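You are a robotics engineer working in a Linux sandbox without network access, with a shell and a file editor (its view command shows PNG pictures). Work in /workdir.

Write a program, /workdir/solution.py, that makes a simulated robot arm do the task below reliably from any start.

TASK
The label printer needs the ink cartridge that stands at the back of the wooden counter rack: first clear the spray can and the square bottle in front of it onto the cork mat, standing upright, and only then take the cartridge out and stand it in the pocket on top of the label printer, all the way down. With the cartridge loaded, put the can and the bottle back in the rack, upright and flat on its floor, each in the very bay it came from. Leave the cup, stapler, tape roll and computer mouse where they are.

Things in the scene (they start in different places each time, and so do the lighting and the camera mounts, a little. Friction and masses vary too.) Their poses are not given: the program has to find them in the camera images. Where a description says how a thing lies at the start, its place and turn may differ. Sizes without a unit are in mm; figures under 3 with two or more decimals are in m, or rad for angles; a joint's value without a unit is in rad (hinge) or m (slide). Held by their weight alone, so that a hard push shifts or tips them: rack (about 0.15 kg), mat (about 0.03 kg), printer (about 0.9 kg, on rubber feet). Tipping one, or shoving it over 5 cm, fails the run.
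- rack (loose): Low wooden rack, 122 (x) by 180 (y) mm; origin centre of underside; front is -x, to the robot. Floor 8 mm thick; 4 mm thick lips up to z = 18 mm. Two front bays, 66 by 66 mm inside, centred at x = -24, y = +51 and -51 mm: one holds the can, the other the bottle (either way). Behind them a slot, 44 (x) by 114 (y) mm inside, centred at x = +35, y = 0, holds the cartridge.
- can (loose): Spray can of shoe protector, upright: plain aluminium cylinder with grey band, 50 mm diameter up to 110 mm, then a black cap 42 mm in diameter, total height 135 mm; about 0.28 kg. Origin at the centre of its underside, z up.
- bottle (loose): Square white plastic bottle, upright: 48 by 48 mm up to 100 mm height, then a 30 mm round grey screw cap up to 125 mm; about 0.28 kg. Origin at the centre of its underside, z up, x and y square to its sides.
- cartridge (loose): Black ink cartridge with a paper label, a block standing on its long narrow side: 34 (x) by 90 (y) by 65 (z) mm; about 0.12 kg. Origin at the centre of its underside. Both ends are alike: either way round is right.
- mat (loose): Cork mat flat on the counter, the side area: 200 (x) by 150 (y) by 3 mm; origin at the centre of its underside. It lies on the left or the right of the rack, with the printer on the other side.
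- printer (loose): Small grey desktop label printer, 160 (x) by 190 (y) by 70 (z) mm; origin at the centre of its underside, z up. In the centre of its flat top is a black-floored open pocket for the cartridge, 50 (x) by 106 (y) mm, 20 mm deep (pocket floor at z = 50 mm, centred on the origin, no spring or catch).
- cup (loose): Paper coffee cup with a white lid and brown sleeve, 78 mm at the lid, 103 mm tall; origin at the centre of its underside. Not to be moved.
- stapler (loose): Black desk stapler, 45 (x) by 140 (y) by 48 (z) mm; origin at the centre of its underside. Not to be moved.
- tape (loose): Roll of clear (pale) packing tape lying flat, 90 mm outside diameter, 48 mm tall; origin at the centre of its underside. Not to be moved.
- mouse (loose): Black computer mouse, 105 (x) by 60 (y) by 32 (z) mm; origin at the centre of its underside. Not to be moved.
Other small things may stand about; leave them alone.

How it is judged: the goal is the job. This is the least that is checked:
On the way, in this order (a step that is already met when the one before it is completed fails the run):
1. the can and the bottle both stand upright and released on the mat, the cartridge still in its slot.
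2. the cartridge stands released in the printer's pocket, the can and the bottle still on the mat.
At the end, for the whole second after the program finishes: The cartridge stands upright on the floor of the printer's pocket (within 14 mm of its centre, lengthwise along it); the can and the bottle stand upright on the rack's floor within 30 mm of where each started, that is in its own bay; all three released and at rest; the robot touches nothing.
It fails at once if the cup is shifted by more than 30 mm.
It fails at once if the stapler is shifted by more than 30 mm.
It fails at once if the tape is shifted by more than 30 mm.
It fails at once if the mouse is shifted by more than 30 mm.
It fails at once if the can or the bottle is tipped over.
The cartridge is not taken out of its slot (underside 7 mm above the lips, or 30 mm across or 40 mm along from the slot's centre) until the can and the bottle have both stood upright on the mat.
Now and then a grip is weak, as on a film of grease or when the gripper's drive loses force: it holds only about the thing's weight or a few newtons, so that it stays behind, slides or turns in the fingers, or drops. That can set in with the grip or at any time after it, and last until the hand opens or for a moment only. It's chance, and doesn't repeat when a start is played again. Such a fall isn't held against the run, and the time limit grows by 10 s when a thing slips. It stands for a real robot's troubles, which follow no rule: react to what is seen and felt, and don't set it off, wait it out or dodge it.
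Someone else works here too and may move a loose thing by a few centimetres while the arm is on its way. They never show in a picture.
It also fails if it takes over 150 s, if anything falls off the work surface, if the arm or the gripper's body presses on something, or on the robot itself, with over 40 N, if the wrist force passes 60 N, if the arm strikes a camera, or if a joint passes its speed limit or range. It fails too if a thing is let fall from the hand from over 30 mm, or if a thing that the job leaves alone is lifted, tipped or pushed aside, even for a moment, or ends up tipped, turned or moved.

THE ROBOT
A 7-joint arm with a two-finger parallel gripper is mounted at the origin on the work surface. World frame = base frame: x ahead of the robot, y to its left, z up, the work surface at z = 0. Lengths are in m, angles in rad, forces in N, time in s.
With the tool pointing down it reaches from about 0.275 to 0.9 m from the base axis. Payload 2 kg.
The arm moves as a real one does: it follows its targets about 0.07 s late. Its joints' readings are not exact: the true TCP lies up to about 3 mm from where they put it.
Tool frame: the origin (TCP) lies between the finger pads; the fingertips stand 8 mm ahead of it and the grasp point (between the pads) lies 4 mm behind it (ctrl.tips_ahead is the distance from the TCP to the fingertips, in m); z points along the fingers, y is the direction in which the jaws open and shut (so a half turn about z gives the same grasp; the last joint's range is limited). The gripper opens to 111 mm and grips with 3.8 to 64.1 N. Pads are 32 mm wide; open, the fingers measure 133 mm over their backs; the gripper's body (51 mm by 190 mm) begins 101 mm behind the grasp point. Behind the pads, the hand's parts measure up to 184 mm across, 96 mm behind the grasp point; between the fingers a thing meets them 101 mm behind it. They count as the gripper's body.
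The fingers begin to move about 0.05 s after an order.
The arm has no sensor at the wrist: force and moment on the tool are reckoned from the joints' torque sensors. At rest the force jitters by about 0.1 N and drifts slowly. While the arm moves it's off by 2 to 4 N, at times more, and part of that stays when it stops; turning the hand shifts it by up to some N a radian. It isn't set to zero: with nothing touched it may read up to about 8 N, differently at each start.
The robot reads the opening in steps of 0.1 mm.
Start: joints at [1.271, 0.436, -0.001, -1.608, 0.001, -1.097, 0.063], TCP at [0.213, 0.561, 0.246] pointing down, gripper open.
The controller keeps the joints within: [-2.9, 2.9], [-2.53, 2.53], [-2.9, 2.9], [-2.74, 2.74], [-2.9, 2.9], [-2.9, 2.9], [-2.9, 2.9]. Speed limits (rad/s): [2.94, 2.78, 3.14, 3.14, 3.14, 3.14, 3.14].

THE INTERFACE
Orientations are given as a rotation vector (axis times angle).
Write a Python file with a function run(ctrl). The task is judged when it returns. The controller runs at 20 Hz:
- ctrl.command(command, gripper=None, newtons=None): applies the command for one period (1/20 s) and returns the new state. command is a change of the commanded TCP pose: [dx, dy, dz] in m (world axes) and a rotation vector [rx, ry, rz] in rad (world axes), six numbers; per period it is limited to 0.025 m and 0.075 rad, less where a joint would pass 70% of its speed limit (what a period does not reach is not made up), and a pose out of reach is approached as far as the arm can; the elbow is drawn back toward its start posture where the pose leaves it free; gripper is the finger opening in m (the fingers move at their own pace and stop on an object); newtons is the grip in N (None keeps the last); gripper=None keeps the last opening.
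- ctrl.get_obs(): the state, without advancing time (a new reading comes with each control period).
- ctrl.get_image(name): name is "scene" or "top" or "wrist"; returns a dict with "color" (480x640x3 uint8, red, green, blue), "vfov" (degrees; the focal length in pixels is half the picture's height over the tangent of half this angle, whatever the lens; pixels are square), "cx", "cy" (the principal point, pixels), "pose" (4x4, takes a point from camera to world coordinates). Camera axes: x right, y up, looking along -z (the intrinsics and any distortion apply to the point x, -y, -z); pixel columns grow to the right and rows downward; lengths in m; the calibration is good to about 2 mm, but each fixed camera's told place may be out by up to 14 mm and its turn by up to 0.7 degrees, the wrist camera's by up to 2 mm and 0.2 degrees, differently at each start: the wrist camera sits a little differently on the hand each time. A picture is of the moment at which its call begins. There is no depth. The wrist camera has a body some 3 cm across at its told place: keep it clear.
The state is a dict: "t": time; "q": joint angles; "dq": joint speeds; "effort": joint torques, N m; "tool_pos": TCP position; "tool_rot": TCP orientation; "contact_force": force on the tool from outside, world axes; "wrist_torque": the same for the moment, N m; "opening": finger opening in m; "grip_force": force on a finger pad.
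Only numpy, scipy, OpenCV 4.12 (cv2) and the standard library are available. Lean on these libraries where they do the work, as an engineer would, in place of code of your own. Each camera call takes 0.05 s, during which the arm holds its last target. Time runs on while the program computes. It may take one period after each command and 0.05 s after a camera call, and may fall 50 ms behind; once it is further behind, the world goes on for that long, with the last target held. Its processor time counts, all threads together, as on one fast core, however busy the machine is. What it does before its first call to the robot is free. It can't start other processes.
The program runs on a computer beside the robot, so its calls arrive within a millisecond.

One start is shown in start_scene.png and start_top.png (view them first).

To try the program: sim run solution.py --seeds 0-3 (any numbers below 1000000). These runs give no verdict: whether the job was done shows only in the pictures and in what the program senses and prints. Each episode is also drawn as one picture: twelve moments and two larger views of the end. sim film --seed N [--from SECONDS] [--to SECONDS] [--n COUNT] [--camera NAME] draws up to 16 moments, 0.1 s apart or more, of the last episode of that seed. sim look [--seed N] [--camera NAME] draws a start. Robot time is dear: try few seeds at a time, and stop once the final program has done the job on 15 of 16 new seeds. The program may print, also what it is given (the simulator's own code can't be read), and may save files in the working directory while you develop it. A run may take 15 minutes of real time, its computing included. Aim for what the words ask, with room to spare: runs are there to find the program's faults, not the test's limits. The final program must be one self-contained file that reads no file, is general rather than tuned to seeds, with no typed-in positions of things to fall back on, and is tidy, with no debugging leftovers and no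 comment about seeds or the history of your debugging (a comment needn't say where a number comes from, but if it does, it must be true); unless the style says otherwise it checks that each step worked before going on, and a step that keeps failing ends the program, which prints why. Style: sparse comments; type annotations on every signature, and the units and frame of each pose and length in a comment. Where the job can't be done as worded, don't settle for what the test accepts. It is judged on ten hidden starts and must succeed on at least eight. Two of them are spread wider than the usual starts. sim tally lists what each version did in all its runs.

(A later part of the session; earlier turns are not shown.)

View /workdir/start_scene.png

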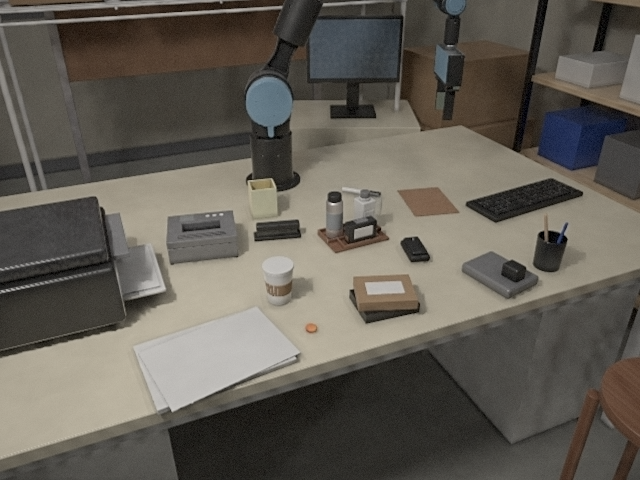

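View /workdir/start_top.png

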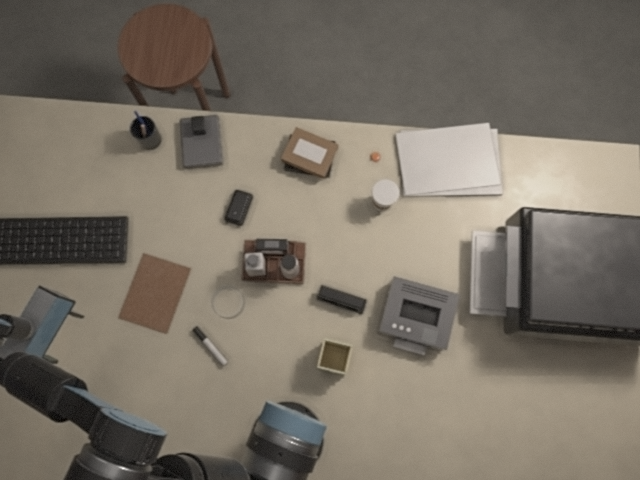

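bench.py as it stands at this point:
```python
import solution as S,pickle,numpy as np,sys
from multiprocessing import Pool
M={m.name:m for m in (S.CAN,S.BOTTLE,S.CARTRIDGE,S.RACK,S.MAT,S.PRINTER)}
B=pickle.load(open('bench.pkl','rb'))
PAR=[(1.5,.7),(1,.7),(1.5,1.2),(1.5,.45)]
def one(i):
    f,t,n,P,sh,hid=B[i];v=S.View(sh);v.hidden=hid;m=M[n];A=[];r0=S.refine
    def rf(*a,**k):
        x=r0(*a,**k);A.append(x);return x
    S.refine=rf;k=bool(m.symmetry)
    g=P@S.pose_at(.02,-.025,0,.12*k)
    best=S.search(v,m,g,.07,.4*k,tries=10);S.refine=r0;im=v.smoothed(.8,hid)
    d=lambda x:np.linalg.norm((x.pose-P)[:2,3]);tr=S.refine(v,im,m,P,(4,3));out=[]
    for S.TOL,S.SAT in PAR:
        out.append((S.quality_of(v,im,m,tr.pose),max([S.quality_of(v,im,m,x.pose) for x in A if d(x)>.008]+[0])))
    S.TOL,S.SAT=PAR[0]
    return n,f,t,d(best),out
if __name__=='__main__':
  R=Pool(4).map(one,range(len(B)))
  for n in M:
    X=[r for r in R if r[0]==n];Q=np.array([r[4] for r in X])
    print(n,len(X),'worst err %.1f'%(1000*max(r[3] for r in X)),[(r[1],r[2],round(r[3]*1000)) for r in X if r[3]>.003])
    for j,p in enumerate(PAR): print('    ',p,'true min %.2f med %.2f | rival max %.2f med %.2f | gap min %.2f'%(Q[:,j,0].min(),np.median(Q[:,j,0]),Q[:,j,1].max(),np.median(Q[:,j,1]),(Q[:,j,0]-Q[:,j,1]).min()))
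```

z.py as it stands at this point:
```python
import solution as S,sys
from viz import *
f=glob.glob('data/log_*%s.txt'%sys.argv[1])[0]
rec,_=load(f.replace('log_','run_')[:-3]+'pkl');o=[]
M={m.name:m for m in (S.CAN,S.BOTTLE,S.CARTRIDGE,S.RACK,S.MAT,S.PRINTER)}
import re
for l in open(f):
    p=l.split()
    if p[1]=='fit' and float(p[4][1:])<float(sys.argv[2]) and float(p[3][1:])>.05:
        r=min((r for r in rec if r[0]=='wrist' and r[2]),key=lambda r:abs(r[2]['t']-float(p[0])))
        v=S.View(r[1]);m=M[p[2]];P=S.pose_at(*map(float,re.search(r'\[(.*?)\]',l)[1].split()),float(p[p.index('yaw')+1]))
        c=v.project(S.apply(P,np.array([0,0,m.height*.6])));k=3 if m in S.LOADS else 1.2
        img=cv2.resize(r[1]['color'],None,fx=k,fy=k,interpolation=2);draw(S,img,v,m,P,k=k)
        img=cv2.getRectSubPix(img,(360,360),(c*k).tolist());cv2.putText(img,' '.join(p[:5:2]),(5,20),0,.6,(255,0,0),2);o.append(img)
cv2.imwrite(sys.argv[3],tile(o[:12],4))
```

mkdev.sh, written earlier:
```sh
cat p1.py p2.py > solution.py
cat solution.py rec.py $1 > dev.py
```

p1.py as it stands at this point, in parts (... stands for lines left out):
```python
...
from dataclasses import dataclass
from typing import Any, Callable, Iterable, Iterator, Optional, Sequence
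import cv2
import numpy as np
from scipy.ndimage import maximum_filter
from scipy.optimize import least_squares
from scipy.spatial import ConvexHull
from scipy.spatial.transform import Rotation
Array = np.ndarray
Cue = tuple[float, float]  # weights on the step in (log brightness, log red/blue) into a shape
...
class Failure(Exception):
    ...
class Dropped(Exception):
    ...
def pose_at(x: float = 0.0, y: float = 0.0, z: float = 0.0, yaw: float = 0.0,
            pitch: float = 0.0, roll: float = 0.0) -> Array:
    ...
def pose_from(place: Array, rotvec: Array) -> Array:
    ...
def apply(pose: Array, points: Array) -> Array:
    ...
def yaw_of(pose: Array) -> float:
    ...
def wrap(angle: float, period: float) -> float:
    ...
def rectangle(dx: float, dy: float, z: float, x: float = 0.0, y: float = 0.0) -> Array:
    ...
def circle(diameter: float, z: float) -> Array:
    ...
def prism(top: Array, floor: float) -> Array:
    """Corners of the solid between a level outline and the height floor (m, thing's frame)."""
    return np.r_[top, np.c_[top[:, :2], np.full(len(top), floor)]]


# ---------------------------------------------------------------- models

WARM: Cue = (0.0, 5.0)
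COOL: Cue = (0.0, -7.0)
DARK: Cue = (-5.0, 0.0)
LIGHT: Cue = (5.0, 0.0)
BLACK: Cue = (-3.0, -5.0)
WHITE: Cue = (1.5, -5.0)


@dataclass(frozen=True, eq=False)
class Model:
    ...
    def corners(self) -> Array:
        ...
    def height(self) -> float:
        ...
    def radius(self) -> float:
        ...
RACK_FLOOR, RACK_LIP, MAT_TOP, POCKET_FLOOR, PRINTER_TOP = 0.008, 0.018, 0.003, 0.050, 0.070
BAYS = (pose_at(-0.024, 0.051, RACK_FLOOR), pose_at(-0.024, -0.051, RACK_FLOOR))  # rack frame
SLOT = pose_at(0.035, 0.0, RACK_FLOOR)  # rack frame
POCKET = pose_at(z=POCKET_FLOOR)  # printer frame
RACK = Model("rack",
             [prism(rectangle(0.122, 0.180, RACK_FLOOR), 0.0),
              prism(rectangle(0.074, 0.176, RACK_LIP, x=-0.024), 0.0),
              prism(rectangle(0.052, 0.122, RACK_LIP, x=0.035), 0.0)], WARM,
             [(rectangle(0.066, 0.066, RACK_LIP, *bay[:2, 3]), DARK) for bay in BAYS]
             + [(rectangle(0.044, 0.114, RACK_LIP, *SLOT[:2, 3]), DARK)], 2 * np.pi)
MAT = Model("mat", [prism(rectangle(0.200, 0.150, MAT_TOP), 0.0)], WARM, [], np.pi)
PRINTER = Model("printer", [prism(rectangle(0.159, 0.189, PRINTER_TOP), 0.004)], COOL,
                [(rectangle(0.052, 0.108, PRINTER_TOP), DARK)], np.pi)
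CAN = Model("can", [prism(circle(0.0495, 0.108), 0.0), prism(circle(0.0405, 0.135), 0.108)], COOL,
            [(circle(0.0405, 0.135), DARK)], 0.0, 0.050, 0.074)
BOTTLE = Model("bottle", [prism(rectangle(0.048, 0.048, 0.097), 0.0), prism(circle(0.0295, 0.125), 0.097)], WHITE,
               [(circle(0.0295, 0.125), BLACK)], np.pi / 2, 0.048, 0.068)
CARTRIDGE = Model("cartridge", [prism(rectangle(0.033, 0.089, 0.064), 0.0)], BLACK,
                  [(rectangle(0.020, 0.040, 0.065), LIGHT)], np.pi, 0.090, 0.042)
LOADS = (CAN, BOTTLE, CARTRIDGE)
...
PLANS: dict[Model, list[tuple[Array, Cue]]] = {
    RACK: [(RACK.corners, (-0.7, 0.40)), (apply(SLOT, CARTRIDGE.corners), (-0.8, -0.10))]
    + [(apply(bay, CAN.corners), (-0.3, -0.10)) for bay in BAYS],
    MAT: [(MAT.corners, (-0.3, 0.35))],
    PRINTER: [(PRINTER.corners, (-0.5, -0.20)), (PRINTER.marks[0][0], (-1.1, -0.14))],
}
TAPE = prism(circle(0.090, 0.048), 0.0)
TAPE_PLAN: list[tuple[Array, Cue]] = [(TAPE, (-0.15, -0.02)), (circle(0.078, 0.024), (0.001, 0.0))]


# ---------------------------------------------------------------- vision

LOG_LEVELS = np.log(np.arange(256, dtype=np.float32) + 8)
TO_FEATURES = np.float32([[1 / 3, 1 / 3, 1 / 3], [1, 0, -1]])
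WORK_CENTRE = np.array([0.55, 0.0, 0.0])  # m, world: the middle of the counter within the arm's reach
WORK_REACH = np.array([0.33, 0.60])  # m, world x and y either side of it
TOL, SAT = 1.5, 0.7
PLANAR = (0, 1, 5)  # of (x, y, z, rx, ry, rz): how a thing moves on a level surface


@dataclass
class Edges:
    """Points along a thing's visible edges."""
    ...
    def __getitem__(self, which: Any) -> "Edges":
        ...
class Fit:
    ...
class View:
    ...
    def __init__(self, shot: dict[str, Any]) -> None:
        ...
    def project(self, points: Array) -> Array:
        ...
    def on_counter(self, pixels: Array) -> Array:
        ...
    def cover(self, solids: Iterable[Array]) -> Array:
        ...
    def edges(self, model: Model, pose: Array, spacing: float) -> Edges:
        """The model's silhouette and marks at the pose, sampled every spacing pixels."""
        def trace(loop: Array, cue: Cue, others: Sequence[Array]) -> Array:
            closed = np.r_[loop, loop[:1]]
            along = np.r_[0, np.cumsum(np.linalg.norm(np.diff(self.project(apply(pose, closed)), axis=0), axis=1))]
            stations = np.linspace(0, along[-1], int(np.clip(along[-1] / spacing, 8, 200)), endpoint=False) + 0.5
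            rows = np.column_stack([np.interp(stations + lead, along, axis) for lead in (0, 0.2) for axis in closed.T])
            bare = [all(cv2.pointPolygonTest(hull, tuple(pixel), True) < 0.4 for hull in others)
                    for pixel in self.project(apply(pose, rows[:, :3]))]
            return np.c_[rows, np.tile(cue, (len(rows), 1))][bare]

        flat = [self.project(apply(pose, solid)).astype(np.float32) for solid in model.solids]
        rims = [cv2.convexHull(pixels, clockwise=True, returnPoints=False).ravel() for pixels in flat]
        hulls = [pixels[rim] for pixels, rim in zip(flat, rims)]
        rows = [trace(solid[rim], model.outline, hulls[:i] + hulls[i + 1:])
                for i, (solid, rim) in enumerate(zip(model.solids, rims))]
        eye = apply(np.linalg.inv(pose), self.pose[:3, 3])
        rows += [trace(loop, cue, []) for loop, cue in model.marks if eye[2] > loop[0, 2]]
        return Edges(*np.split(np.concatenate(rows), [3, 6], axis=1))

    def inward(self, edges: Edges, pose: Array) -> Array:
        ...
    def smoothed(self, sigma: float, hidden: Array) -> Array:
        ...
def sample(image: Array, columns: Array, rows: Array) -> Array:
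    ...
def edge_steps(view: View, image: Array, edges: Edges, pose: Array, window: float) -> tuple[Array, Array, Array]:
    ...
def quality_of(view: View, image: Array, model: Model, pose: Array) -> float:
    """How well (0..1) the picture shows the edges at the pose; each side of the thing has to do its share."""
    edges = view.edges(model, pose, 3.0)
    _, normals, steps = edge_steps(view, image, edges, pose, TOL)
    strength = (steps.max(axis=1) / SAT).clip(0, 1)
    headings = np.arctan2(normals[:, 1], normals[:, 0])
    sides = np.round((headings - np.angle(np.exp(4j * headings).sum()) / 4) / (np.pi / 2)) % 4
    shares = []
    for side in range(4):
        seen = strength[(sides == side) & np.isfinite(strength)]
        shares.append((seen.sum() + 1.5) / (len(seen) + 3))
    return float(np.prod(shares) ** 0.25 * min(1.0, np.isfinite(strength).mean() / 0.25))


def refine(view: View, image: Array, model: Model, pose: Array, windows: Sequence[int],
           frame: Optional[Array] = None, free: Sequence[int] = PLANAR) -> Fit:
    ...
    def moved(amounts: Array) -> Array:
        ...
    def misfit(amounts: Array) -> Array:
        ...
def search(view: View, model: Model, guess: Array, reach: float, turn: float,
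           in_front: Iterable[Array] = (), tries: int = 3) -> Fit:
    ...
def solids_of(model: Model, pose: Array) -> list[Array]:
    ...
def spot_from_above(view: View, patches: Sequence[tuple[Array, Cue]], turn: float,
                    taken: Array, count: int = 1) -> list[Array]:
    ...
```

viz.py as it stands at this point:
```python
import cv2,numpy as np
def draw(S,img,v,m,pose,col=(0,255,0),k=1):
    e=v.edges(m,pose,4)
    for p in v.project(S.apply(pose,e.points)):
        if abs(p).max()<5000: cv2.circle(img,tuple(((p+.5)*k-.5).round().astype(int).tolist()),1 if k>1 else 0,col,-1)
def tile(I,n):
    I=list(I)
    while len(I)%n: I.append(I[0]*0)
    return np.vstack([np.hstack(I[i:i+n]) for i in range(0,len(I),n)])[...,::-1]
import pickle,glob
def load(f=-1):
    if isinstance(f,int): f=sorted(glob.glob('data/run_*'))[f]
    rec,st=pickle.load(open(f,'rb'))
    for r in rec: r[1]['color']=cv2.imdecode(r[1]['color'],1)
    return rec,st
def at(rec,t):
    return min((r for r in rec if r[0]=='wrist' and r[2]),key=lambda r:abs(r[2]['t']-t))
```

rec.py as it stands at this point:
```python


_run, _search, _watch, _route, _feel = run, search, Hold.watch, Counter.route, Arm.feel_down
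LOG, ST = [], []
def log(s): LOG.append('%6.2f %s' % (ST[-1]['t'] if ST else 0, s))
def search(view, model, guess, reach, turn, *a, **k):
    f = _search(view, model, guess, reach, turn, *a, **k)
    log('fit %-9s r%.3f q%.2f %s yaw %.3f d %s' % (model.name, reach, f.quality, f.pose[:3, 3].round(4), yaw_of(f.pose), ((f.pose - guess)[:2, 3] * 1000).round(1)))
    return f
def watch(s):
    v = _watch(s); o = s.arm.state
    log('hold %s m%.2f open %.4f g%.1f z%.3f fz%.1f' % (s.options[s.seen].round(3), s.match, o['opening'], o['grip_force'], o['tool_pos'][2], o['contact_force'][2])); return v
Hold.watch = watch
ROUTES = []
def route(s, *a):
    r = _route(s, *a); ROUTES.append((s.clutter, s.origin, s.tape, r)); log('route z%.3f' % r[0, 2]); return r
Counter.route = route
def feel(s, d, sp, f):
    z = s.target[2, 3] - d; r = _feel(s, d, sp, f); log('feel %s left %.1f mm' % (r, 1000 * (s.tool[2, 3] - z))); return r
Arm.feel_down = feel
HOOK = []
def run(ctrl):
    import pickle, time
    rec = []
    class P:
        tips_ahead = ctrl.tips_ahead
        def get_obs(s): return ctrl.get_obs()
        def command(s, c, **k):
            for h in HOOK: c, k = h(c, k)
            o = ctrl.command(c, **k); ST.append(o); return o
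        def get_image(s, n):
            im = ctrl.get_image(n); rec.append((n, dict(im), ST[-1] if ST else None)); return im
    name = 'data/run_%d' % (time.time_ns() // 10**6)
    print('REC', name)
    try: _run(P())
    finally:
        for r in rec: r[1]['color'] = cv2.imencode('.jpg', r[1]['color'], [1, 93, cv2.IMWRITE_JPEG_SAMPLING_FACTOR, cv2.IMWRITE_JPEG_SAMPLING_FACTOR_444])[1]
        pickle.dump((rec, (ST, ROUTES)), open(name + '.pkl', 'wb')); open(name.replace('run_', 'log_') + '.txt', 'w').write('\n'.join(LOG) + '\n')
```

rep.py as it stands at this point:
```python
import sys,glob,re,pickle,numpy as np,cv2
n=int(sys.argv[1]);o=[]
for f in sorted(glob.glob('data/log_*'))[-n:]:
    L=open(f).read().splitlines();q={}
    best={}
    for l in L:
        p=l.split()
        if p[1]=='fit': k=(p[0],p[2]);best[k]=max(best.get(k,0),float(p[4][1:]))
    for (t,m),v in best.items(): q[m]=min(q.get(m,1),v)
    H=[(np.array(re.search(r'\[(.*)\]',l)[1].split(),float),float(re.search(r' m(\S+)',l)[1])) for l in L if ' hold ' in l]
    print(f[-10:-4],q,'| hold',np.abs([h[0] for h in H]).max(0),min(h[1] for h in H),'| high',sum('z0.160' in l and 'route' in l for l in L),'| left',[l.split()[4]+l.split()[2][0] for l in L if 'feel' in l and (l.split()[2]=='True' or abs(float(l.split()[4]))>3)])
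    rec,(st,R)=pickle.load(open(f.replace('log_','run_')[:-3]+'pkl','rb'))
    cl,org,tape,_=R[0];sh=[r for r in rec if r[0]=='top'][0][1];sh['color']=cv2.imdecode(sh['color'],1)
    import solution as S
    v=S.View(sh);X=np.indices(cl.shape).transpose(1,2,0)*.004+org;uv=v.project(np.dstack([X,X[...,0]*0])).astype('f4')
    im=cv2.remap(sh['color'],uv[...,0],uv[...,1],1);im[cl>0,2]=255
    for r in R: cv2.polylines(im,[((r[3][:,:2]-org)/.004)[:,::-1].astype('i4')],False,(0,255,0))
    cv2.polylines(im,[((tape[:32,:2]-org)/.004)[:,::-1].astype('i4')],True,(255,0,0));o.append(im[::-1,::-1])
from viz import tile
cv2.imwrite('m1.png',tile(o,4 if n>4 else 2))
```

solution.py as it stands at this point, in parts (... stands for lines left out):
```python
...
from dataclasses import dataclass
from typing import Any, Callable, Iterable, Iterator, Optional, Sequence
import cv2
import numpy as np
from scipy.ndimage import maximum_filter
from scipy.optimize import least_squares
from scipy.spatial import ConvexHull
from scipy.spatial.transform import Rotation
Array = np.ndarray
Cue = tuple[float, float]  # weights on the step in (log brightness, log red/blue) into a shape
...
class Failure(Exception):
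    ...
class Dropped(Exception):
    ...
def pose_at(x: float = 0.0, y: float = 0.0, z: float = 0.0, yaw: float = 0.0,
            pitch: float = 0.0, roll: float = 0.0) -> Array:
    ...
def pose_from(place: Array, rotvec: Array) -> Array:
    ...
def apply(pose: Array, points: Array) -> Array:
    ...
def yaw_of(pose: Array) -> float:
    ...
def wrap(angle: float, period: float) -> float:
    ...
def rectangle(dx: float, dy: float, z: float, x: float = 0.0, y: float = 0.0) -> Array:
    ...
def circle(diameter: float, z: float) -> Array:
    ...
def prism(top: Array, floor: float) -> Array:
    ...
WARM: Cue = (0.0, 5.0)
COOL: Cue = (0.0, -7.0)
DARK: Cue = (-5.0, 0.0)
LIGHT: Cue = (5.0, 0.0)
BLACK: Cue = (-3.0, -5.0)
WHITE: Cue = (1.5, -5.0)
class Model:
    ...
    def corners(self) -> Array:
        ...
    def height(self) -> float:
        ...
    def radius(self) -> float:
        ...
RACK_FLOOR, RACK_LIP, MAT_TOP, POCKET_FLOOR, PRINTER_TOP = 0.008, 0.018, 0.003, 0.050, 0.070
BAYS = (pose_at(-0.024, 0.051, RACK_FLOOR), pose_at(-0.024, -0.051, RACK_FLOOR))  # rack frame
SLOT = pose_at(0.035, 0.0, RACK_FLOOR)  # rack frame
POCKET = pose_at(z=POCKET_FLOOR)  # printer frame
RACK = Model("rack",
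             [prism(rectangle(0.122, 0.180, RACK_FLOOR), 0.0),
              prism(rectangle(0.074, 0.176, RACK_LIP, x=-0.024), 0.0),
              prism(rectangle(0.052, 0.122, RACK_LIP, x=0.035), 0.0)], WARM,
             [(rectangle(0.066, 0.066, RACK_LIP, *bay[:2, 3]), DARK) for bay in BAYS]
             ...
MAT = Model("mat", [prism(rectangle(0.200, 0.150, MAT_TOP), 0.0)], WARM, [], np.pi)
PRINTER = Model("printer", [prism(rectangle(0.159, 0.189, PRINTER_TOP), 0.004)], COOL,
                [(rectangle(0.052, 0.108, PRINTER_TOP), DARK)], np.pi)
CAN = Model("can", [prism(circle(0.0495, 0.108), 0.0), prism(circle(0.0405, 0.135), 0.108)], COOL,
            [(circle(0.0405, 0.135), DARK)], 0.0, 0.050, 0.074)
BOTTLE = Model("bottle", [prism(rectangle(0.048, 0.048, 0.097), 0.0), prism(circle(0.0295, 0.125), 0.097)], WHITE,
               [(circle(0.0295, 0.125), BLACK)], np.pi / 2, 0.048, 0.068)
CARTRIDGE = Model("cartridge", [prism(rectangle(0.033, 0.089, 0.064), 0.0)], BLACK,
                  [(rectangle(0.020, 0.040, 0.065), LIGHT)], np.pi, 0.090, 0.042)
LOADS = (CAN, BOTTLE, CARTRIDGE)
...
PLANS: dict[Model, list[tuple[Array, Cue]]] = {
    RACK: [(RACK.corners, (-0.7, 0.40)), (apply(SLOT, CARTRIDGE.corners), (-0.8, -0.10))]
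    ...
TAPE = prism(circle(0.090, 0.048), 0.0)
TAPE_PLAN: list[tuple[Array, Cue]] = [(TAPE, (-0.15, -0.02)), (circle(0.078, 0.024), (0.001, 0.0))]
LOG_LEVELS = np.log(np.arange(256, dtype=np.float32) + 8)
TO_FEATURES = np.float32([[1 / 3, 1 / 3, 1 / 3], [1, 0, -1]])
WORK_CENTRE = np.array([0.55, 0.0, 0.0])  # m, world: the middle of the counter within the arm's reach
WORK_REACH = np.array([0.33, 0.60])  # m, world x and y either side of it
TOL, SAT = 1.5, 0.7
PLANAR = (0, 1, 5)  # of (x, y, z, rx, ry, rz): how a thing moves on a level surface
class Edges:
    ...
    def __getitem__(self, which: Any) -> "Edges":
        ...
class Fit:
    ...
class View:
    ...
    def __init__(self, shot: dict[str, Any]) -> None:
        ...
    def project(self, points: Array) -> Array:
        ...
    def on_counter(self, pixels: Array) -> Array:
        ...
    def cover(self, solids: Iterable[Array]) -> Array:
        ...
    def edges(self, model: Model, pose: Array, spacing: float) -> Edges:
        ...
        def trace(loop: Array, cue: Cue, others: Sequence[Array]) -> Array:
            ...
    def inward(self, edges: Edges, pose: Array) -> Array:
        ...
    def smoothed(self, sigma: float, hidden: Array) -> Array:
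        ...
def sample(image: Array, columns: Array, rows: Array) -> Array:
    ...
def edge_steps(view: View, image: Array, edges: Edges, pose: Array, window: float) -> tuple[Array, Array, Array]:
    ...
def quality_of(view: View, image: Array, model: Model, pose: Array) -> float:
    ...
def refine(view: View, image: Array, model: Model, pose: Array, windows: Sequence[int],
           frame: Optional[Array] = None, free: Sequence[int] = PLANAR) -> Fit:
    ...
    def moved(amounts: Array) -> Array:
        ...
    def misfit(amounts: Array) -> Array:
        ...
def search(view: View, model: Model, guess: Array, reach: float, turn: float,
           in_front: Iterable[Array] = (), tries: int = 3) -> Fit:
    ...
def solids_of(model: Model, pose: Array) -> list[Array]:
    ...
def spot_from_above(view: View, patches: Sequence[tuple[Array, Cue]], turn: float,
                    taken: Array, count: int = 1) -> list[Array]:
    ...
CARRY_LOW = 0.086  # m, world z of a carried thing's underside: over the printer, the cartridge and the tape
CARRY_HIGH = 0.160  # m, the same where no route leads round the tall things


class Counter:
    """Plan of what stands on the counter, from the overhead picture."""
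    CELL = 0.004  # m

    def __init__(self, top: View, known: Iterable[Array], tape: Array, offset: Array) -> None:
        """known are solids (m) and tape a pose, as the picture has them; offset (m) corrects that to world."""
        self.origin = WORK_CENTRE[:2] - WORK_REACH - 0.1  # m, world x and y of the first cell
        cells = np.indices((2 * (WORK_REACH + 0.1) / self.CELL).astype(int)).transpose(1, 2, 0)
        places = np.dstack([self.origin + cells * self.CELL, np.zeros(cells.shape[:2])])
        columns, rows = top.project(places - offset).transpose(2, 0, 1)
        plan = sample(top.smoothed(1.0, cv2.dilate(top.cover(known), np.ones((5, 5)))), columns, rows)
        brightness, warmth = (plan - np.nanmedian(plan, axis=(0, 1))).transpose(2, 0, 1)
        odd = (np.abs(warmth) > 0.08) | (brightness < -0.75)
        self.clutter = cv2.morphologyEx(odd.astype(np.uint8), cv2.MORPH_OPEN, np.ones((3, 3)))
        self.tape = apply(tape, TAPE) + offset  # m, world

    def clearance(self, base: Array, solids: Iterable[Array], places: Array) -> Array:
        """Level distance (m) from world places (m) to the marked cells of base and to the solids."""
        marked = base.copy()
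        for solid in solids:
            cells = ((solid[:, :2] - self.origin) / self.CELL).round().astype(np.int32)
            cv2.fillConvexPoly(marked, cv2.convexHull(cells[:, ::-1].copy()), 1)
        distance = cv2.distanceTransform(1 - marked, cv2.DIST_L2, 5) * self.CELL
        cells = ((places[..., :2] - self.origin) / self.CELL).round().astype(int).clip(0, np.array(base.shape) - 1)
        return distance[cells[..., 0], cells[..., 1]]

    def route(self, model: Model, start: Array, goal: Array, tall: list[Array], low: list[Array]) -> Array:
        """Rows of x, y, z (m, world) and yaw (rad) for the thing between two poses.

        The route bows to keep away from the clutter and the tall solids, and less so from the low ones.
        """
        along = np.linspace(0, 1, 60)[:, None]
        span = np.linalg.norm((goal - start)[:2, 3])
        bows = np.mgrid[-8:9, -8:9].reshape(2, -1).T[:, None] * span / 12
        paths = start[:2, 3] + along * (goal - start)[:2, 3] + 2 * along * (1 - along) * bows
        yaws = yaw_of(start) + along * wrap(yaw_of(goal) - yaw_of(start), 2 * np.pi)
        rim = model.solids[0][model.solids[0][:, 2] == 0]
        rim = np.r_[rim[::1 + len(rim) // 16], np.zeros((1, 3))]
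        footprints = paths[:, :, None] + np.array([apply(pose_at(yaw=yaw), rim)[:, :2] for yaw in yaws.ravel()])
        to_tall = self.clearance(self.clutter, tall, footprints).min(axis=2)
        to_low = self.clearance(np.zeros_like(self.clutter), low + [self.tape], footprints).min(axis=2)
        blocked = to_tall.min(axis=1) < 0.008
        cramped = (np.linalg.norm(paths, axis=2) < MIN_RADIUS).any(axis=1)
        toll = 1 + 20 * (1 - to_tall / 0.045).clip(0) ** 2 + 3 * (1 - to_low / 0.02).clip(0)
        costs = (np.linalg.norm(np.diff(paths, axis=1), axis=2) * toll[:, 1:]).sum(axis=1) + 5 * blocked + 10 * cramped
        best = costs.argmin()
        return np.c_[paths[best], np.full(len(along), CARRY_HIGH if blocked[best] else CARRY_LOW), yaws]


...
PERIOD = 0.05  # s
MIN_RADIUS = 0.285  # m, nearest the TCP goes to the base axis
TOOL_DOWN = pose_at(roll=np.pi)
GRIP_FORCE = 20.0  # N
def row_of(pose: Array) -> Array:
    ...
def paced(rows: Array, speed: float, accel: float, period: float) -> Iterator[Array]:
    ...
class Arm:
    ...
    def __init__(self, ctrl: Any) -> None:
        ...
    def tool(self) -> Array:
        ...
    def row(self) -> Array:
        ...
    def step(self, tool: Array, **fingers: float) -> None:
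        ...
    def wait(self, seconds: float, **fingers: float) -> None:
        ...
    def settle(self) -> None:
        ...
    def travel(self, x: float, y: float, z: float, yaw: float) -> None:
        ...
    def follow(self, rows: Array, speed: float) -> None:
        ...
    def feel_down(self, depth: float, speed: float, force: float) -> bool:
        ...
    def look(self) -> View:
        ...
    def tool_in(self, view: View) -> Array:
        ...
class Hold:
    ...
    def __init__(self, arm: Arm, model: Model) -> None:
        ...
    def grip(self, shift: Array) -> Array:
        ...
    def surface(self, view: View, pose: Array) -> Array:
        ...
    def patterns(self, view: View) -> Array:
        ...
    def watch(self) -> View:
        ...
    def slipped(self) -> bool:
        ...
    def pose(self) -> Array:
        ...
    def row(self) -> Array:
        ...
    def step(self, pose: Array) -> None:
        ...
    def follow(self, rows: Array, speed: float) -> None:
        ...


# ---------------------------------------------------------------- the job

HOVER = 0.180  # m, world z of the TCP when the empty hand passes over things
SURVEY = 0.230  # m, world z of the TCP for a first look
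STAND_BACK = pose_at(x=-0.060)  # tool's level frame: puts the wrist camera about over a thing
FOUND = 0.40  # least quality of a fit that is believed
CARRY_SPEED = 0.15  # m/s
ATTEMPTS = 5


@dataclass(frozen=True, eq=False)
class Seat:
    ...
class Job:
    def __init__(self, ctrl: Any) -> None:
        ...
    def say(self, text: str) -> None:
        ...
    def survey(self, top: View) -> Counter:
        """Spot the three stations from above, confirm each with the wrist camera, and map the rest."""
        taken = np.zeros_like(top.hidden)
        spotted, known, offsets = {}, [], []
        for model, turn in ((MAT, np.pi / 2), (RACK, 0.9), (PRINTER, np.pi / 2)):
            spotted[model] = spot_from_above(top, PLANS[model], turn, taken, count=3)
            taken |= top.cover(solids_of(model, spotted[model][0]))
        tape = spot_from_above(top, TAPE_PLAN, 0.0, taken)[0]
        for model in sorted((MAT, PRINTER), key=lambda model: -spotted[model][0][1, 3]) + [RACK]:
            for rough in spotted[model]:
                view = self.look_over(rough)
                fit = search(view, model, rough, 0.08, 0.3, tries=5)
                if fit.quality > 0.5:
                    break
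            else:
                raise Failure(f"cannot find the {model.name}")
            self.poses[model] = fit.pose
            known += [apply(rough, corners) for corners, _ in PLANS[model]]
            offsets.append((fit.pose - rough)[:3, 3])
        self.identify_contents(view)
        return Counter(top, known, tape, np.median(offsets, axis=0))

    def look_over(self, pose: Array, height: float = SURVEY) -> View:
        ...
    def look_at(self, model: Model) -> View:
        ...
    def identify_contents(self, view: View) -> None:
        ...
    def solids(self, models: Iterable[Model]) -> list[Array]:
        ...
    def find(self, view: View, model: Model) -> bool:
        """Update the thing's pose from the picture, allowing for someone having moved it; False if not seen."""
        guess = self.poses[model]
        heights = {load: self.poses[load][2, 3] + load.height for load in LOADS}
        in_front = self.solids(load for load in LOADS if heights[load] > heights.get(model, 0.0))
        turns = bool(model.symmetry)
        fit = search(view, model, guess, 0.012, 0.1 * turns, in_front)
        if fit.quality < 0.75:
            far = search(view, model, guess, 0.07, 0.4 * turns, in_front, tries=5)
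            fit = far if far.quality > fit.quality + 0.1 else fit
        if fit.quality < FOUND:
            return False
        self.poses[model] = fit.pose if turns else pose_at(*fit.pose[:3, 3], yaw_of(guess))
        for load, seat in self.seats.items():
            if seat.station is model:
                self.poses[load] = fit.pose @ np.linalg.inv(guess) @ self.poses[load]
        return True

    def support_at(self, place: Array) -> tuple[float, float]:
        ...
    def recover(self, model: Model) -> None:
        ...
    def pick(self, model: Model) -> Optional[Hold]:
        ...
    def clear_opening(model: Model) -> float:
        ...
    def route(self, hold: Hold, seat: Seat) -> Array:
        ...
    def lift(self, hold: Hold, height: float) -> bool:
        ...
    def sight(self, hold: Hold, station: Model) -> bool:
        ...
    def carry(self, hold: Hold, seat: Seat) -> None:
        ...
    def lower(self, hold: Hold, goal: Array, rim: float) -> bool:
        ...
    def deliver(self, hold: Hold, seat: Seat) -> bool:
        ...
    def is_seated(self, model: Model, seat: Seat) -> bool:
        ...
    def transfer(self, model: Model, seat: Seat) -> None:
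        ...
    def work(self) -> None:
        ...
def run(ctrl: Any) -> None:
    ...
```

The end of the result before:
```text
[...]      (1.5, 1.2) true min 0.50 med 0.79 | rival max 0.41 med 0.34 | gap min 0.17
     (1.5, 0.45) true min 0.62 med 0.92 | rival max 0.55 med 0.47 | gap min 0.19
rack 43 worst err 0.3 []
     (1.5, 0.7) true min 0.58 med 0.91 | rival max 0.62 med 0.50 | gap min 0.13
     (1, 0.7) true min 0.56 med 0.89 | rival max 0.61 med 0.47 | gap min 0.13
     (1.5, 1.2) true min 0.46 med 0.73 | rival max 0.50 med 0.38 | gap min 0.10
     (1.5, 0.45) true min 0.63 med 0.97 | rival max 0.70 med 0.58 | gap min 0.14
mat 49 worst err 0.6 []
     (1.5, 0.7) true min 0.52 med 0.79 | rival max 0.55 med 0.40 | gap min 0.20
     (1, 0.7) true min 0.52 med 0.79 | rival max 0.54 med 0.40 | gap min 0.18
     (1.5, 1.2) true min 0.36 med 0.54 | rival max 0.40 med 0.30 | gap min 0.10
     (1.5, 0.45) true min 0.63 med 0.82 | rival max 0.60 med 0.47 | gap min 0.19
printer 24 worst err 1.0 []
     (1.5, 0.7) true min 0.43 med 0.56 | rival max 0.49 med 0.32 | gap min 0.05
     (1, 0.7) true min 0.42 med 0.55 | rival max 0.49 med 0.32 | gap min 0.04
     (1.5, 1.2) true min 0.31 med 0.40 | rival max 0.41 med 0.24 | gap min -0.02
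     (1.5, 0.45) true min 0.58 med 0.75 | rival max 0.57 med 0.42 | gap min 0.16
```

```bash
cd /workdir; python3 - <<'E'
s=open('p1.py').read()
def R(a,b):
    global s
    assert s.count(a)>=1,a
    s=s.replace(a,b)
R("WARM: Cue = (0.0, 5.0)","WARM: Cue = (-0.7, 6.0)")
R("COOL: Cue = (0.0, -7.0)","COOL: Cue = (0.0, -7.0)\nGREY: Cue = (-1.5, -8.0)")
R("0.004)], COOL,","0.004)], GREY,")
R("def trace(loop: Array, cue: Cue, others: Sequence[Array])","def trace(loop: Array, cue: Cue, gap: float, others: Sequence[Array])")
R("along[-1] / spacing, 8, 200","along[-1] / gap, 8, 300")
R("model.outline, hulls[:i]","model.outline, spacing, hulls[:i]")
R("trace(loop, cue, [])","trace(loop, cue, spacing * (0.5 if model in LOADS else 1), [])")
R("TOL, SAT = 1.5, 0.7","TOL, SAT = 1.5, 0.5")
open('p1.py','w').write(s)
E
sh mkdev.sh; sed -i 's/^PAR=.*/PAR=[(1.5,.5),(1.5,.7)]/' bench.py; OMP_NUM_THREADS=1 python3 bench.py
cat > z.py <<'E'
import solution as S
from viz import *
o=[]
F=[pickle.load(open(f,'rb'))['top'] for f in sorted(glob.glob('data/top_*'))[:12]]
for f in sorted(glob.glob('data/run_*'))[-8:]:
    sh=[r for r in pickle.load(open(f,'rb'))[0] if r[0]=='top'][0][1];sh['color']=cv2.imdecode(sh['color'],1);F.append(sh)
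for sh in F:
    v=S.View(sh);X=np.indices((180,300)).transpose(1,2,0)*.004+[.18,-.6];uv=v.project(np.dstack([X,X[...,0]*0])).astype('f4')
    im=cv2.remap(sh['color'],uv[...,0],uv[...,1],1);plan=S.sample(v.smoothed(1,v.hidden),uv[...,0],uv[...,1])
    L=plan[...,0];C=plan[...,1]-np.median(plan[...,1])
    dark=cv2.morphologyEx(L,cv2.MORPH_BLACKHAT,np.ones((21,21)))
    odd=((abs(C)>.055)|(dark>.4)).astype('u1');odd=cv2.morphologyEx(odd,cv2.MORPH_OPEN,np.ones((3,3)))
    im[odd>0,2]=255;o.append(im[::-1,::-1])
cv2.imwrite('m1.png',tile(o,4))
E
python3 z.py
```

View /workdir/m1.png

```text
can 30 worst err 0.5 []
     (1.5, 0.5) true min 0.91 med 0.97 | rival max 0.61 med 0.47 | gap min 0.33
     (1.5, 0.7) true min 0.88 med 0.96 | rival max 0.57 med 0.41 | gap min 0.36
bottle 30 worst err 1.6 []
     (1.5, 0.5) true min 0.75 med 0.86 | rival max 0.57 med 0.42 | gap min 0.25
     (1.5, 0.7) true min 0.69 med 0.78 | rival max 0.53 med 0.34 | gap min 0.17
cartridge 16 worst err 3.1 [('886917', 52.79, 3)]
     (1.5, 0.5) true min 0.67 med 0.92 | rival max 0.51 med 0.43 | gap min 0.27
     (1.5, 0.7) true min 0.65 med 0.90 | rival max 0.46 med 0.39 | gap min 0.27
rack 43 worst err 0.3 []
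     (1.5, 0.5) true min 0.66 med 0.97 | rival max 0.70 med 0.58 | gap min 0.13
     (1.5, 0.7) true min 0.64 med 0.95 | rival max 0.65 med 0.52 | gap min 0.14
mat 49 worst err 0.6 []
     (1.5, 0.5) true min 0.64 med 0.86 | rival max 0.65 med 0.49 | gap min 0.17
     (1.5, 0.7) true min 0.62 med 0.84 | rival max 0.60 med 0.46 | gap min 0.19
printer 24 worst err 1.9 []
     (1.5, 0.5) true min 0.76 med 0.91 | rival max 0.66 med 0.56 | gap min 0.21
     (1.5, 0.7) true min 0.65 med 0.80 | rival max 0.56 med 0.47 | gap min 0.20
```

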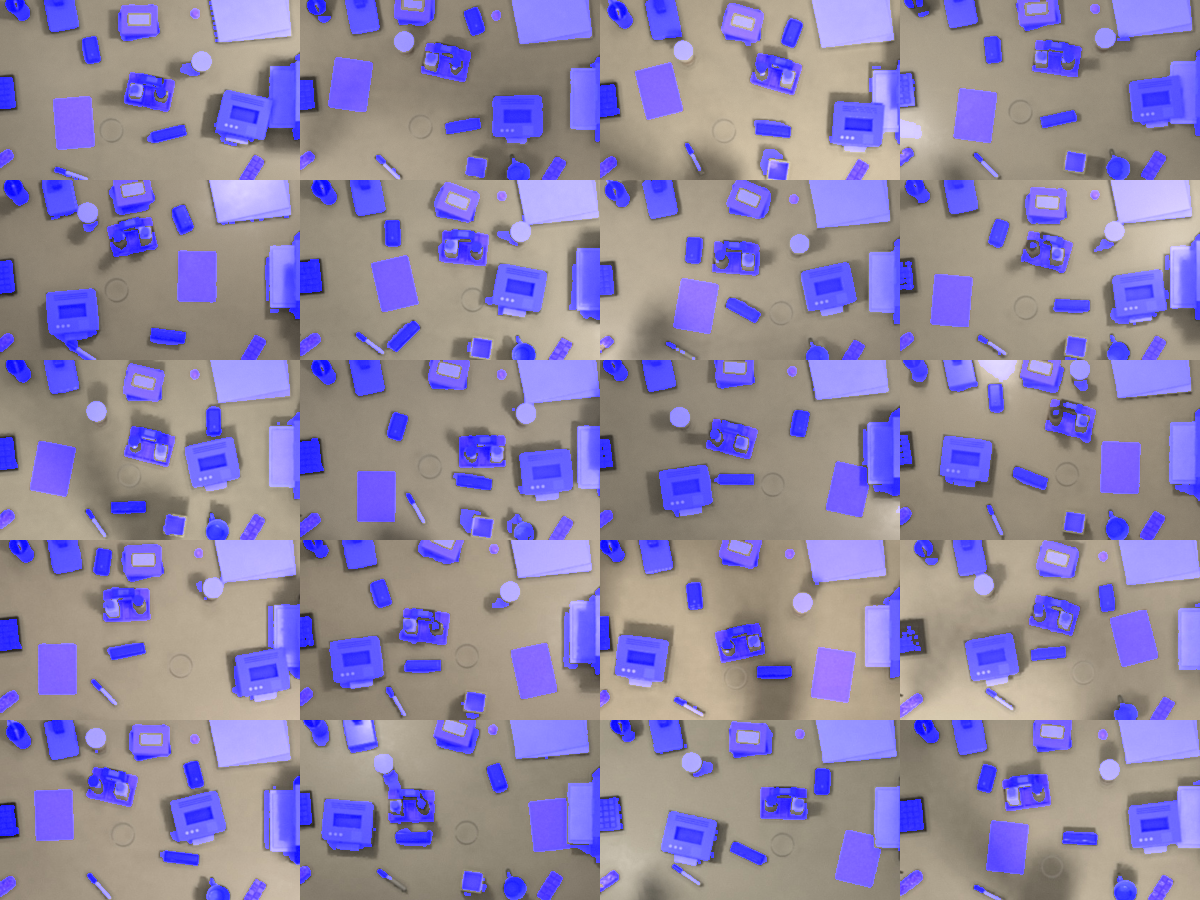

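```bash
cd /workdir; python3 - <<'E'
def R(a,b):
    global s
    assert s.count(a)>=1,a
    s=s.replace(a,b)
s=open('p1.py').read()
R("TOL, SAT = 1.5, 0.5\n","");R("pose, TOL)","pose, 1.5)");R("/ SAT)","/ 0.6)")
R('''(circle(0.078, 0.024), (0.001, 0.0))]
''','''(circle(0.078, 0.024), (0.001, 0.0))]
CUP = prism(circle(0.078, 0.103), 0.0)
CUP_PLAN: list[tuple[Array, Cue]] = [(circle(0.078, 0.103), (0.1, -0.17))]
''')
open('p1.py','w').write(s)
s=open('p2.py').read()
R("FOUND = 0.40","FOUND = 0.55");R("fit.quality > 0.5:","fit.quality > FOUND:");R("fit.quality < 0.75","fit.quality < 0.85")
R("known: Iterable[Array], tape: Array, offset","known: Iterable[Array], cup: Array, tape: Array, offset")
R("known are solids (m) and tape a pose, as the picture has them; offset (m) corrects that to world.","known are solids (m), cup and tape poses, as the picture has them; adding offset (m) makes that world.")
a=s.index("        plan = sample(top");b=s.index("    def clearance")
s=s[:a]+'''        plan = sample(top.smoothed(1.0, top.hidden), columns, rows)
        unknown = sample(cv2.dilate(top.cover(known), np.ones((5, 5))).astype(np.float32), columns, rows) == 0
        tinted = np.abs(plan[..., 1] - np.nanmedian(plan[..., 1])) > 0.06
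        dark = cv2.morphologyEx(np.nan_to_num(plan[..., 0]), cv2.MORPH_BLACKHAT, np.ones((21, 21))) > 0.4
        # What is tinted may be of any height; what is only dark is the stapler, the mouse or a shadow.
        tinted, dark = (cv2.morphologyEx((mask & unknown).astype(np.uint8), cv2.MORPH_OPEN, np.ones((3, 3)))
                        for mask in (tinted, dark))
        self.tall = self.marked(tinted, [apply(cup, CUP) + offset])
        self.low = self.marked(dark, [apply(tape, TAPE) + offset])

    def marked(self, base: Array, solids: Iterable[Array]) -> Array:
        """A copy of the plan base with the solids (m, world) drawn in."""
        plan = base.copy()
        for solid in solids:
            cells = ((solid[:, :2] - self.origin) / self.CELL).round().astype(np.int32)
            cv2.fillConvexPoly(plan, cv2.convexHull(cells[:, ::-1].copy()), 1)
        return plan

    def clearance(self, plan: Array, places: Array) -> Array:
        """Level distance (m) from places (m, world x and y) to the plan's marked cells."""
        distance = cv2.distanceTransform(1 - plan, cv2.DIST_L2, 5) * self.CELL
        cells = ((places - self.origin) / self.CELL).round().astype(int).clip(0, np.array(plan.shape) - 1)
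        return distance[cells[..., 0], cells[..., 1]]

'''+s[s.index("    def route(self, model"):]
R("self.clearance(self.clutter, tall, footprints)","self.clearance(self.marked(self.tall, tall), footprints)")
R("self.clearance(np.zeros_like(self.clutter), low + [self.tape], footprints)","self.clearance(self.marked(self.low, low), footprints)")
R("keep away from the clutter and the tall solids, and less so from the low ones.","keep away from what is tall, and less so from what is low; tall and low are\n        solids (m, world) to add to the plan.")
R("        tape = spot_from_above(top, TAPE_PLAN, 0.0, taken)[0]\n","        cup, tape = (spot_from_above(top, plan, 0.0, taken)[0] for plan in (CUP_PLAN, TAPE_PLAN))\n")
R("known, tape, np.median","known, cup, tape, np.median")
open('p2.py','w').write(s)
s=open('rec.py').read();R("(s.clutter, s.origin, s.tape, r)","(s.tall, s.origin, s.low, r)");open('rec.py','w').write(s)
s=open('rep.py').read();R("cv2.polylines(im,[((tape[:32,:2]-org)/.004)[:,::-1].astype('i4')],True,(255,0,0));","im[tape>0,0]=220;");open('rep.py','w').write(s)
E
sh mkdev.sh
cat > z.py <<'E'
import solution as S
from viz import *
o=[]
F=[pickle.load(open(f,'rb'))['top'] for f in sorted(glob.glob('data/top_*'))]
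for f in sorted(glob.glob('data/run_*'))[-8:]:
    sh=[r for r in pickle.load(open(f,'rb'))[0] if r[0]=='top'][0][1];sh['color']=cv2.imdecode(sh['color'],1);F.append(sh)
for sh in F:
    v=S.View(sh);img=sh['color'].copy();p=S.spot_from_above(v,S.CUP_PLAN,0,v.hidden)[0]
    cv2.circle(img,v.project(p[:3,3]+[0,0,.103]).astype(int).tolist(),5,(255,0,0),-1);o.append(img[110:370:2,110:500:2])
cv2.imwrite('m1.png',tile(o,8))
E
python3 z.py
cat inj.py > i.py; echo "HOOK.append(_mk({1:(16,1),2:(1,6),3:(5,1),5:(18,1),6:(11,4)}))" >> i.py; sh mkdev.sh i.py; sim run dev.py --seeds 105,3; for f in $(ls data/log_* | tail -2); do grep -E "hold|feel" $f | awk '{k=$3$4$5; sub(/m.*/,"",k); if(k!=p||$2=="feel")print; p=k}'; done
```

View /workdir/m1.png

```text
seed 105: ran (57.16 s, 5.26 s of it while the program computed)
  peaks (forces smoothed over 0.04 s; joint_speed as a share of its limit): {'wrist_N': 30.75, 'joint_speed': 0.35}; upsets: ['mat was moved 29 mm at 38.8 s']
  printed:
    REC data/run_1799224412710
    INJECT 15.5583 [0.521 0.019 0.16 ] 1
      16.0 s  the can has dropped
    INJECT 22.0083 [ 0.524 -0.01   0.074] 6
      22.4 s  the can slips in the fingers; setting it down to grip it again
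    INJECT 28.8 [ 0.523 -0.013  0.093] 1
      29.0 s  the can slips in the fingers; setting it down to grip it again
      45.3 s  the can stands in its place on the mat
    INJECT 52.8917 [0.515 0.092 0.154] 1
      53.3 s  the bottle has dropped
    stopped: the bottle does not stand upright anywhere near where it was lost
seed 3: ran (108.67 s, 6.92 s of it while the program computed)
  peaks (forces smoothed over 0.04 s; joint_speed as a share of its limit): {'wrist_N': 27.91, 'joint_speed': 0.37}; upsets: ['mat was moved 25 mm at 5.3 s']
  printed:
    REC data/run_1799224412605
    INJECT 13.1167 [ 0.479 -0.168  0.16 ] 1
      14.9 s  the can has slipped on the way; allowing for that
      19.4 s  the can stands in its place on the mat
    INJECT 24.725 [ 0.486 -0.011  0.077] 6
      25.0 s  the bottle slips in the fingers; setting it down to grip it again
    INJECT 31.5167 [ 0.485 -0.012  0.097] 1
      31.7 s  the bottle slips in the fingers; setting it down to grip it again
      32.7 s  the bottle has dropped
      47.6 s  the bottle stands in its place on the mat
    INJECT 53.95 [ 0.617 -0.005  0.128] 1
      54.5 s  the cartridge has dropped
    INJECT 62.2583 [0.626 0.007 0.127] 4
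      63.1 s  the cartridge has dropped
      79.2 s  the cartridge stands in its pocket
      93.8 s  the bottle stands in its bay
     107.0 s  the can stands in its bay
     107.0 s  done
seed 3 drawn, picture: /workdir/pics/film_42_3.png
seed 105 drawn, picture: /workdir/pics/film_42_105.png
2 run
 11.02 feel False left 0.8 mm
 11.72 hold [0. 0.] m0.98 open 0.0495 g20.0 z0.082 fz-4.5
 13.32 hold [0.024 0.   ] m0.88 open 0.0506 g0.0 z0.161 fz-0.1
 13.42 hold [0.04 0.  ] m0.84 open 0.0482 g20.0 z0.161 fz-4.8
 17.72 feel True left 8.2 mm
 17.72 hold [0.04 0.  ] m0.87 open 0.0483 g20.0 z0.117 fz16.0
 24.12 feel False left 0.7 mm
 24.82 hold [0. 0.] m0.99 open 0.0479 g20.0 z0.077 fz-4.0
 24.93 hold [0.004 0.   ] m0.97 open 0.0490 g0.0 z0.079 fz-1.3
 25.02 hold [0.01 0.  ] m0.95 open 0.0492 g0.0 z0.086 fz-1.7
 26.18 feel True left 19.8 mm
 26.18 hold [ 0.018 -0.02 ] m0.94 open 0.0479 g20.0 z0.098 fz21.1
 30.52 feel False left 0.7 mm
 31.22 hold [0. 0.] m0.99 open 0.0479 g20.0 z0.076 fz-4.2
 31.72 hold [0.044 0.   ] m0.92 open 0.0490 g0.0 z0.125 fz-0.5
 32.67 feel True left 16.7 mm
 38.57 feel False left 0.7 mm
 39.27 hold [0. 0.] m0.99 open 0.0479 g19.9 z0.076 fz-3.7
 45.77 feel True left 8.0 mm
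 45.77 hold [0. 0.] m0.90 open 0.0479 g19.9 z0.071 fz19.1
 51.65 feel False left 0.7 mm
 52.35 hold [0. 0.] m0.99 open 0.0899 g20.0 z0.050 fz-2.7
 60.66 feel False left 0.7 mm
 61.36 hold [0. 0.] m0.99 open 0.0899 g20.0 z0.042 fz-0.9
 69.47 feel False left 0.7 mm
 70.17 hold [0. 0.] m0.99 open 0.0899 g20.0 z0.042 fz-1.3
 77.42 feel True left 8.2 mm
 77.42 hold [0. 0.] m0.86 open 0.0899 g20.0 z0.092 fz19.8
 84.67 feel False left 0.7 mm
 85.37 hold [0. 0.] m0.99 open 0.0479 g20.0 z0.071 fz-3.2
 91.92 feel True left 8.2 mm
 91.92 hold [0. 0.] m0.90 open 0.0479 g20.0 z0.076 fz17.7
 97.71 feel False left 0.8 mm
 98.41 hold [0. 0.] m0.98 open 0.0494 g20.0 z0.077 fz-3.0
105.11 feel True left 8.3 mm
105.11 hold [0. 0.] m0.90 open 0.0494 g20.0 z0.082 fz19.8
 13.46 feel False left 0.7 mm
 14.16 hold [0. 0.] m0.99 open 0.0493 g20.0 z0.082 fz-1.6
 15.76 hold [0.03 0.  ] m0.79 open 0.0504 g0.0 z0.161 fz2.2
 21.41 feel False left 0.7 mm
 22.18 hold [0. 0.] m0.98 open 0.0495 g20.0 z0.074 fz-1.2
 22.28 hold [0.002 0.   ] m0.98 open 0.0506 g0.0 z0.077 fz1.3
 22.38 hold [0.008 0.   ] m0.97 open 0.0508 g0.0 z0.084 fz1.2
 23.58 feel True left 20.5 mm
 23.58 hold [0.016 0.   ] m0.93 open 0.0495 g20.0 z0.094 fz29.1
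 27.80 feel False left 0.7 mm
 28.50 hold [0. 0.] m0.99 open 0.0495 g20.0 z0.074 fz-0.8
 29.00 hold [0.02 0.  ] m0.90 open 0.0506 g0.0 z0.120 fz0.1
 29.10 hold [ 0.038 -0.02 ] m0.89 open 0.0476 g18.4 z0.132 fz2.4
 31.10 feel True left 11.7 mm
 31.10 hold [ 0.038 -0.02 ] m0.91 open 0.0475 g19.8 z0.116 fz7.3
 35.15 feel False left 0.7 mm
 35.85 hold [0. 0.] m0.99 open 0.0494 g20.0 z0.074 fz-1.4
 43.34 feel True left 7.9 mm
 43.34 hold [0. 0.] m0.96 open 0.0494 g20.0 z0.077 fz17.5
 50.53 feel False left 0.7 mm
 51.29 hold [0. 0.] m0.99 open 0.0481 g19.9 z0.077 fz-2.3
 53.09 hold [0.034 0.   ] m0.80 open 0.0492 g0.0 z0.155 fz2.4
```

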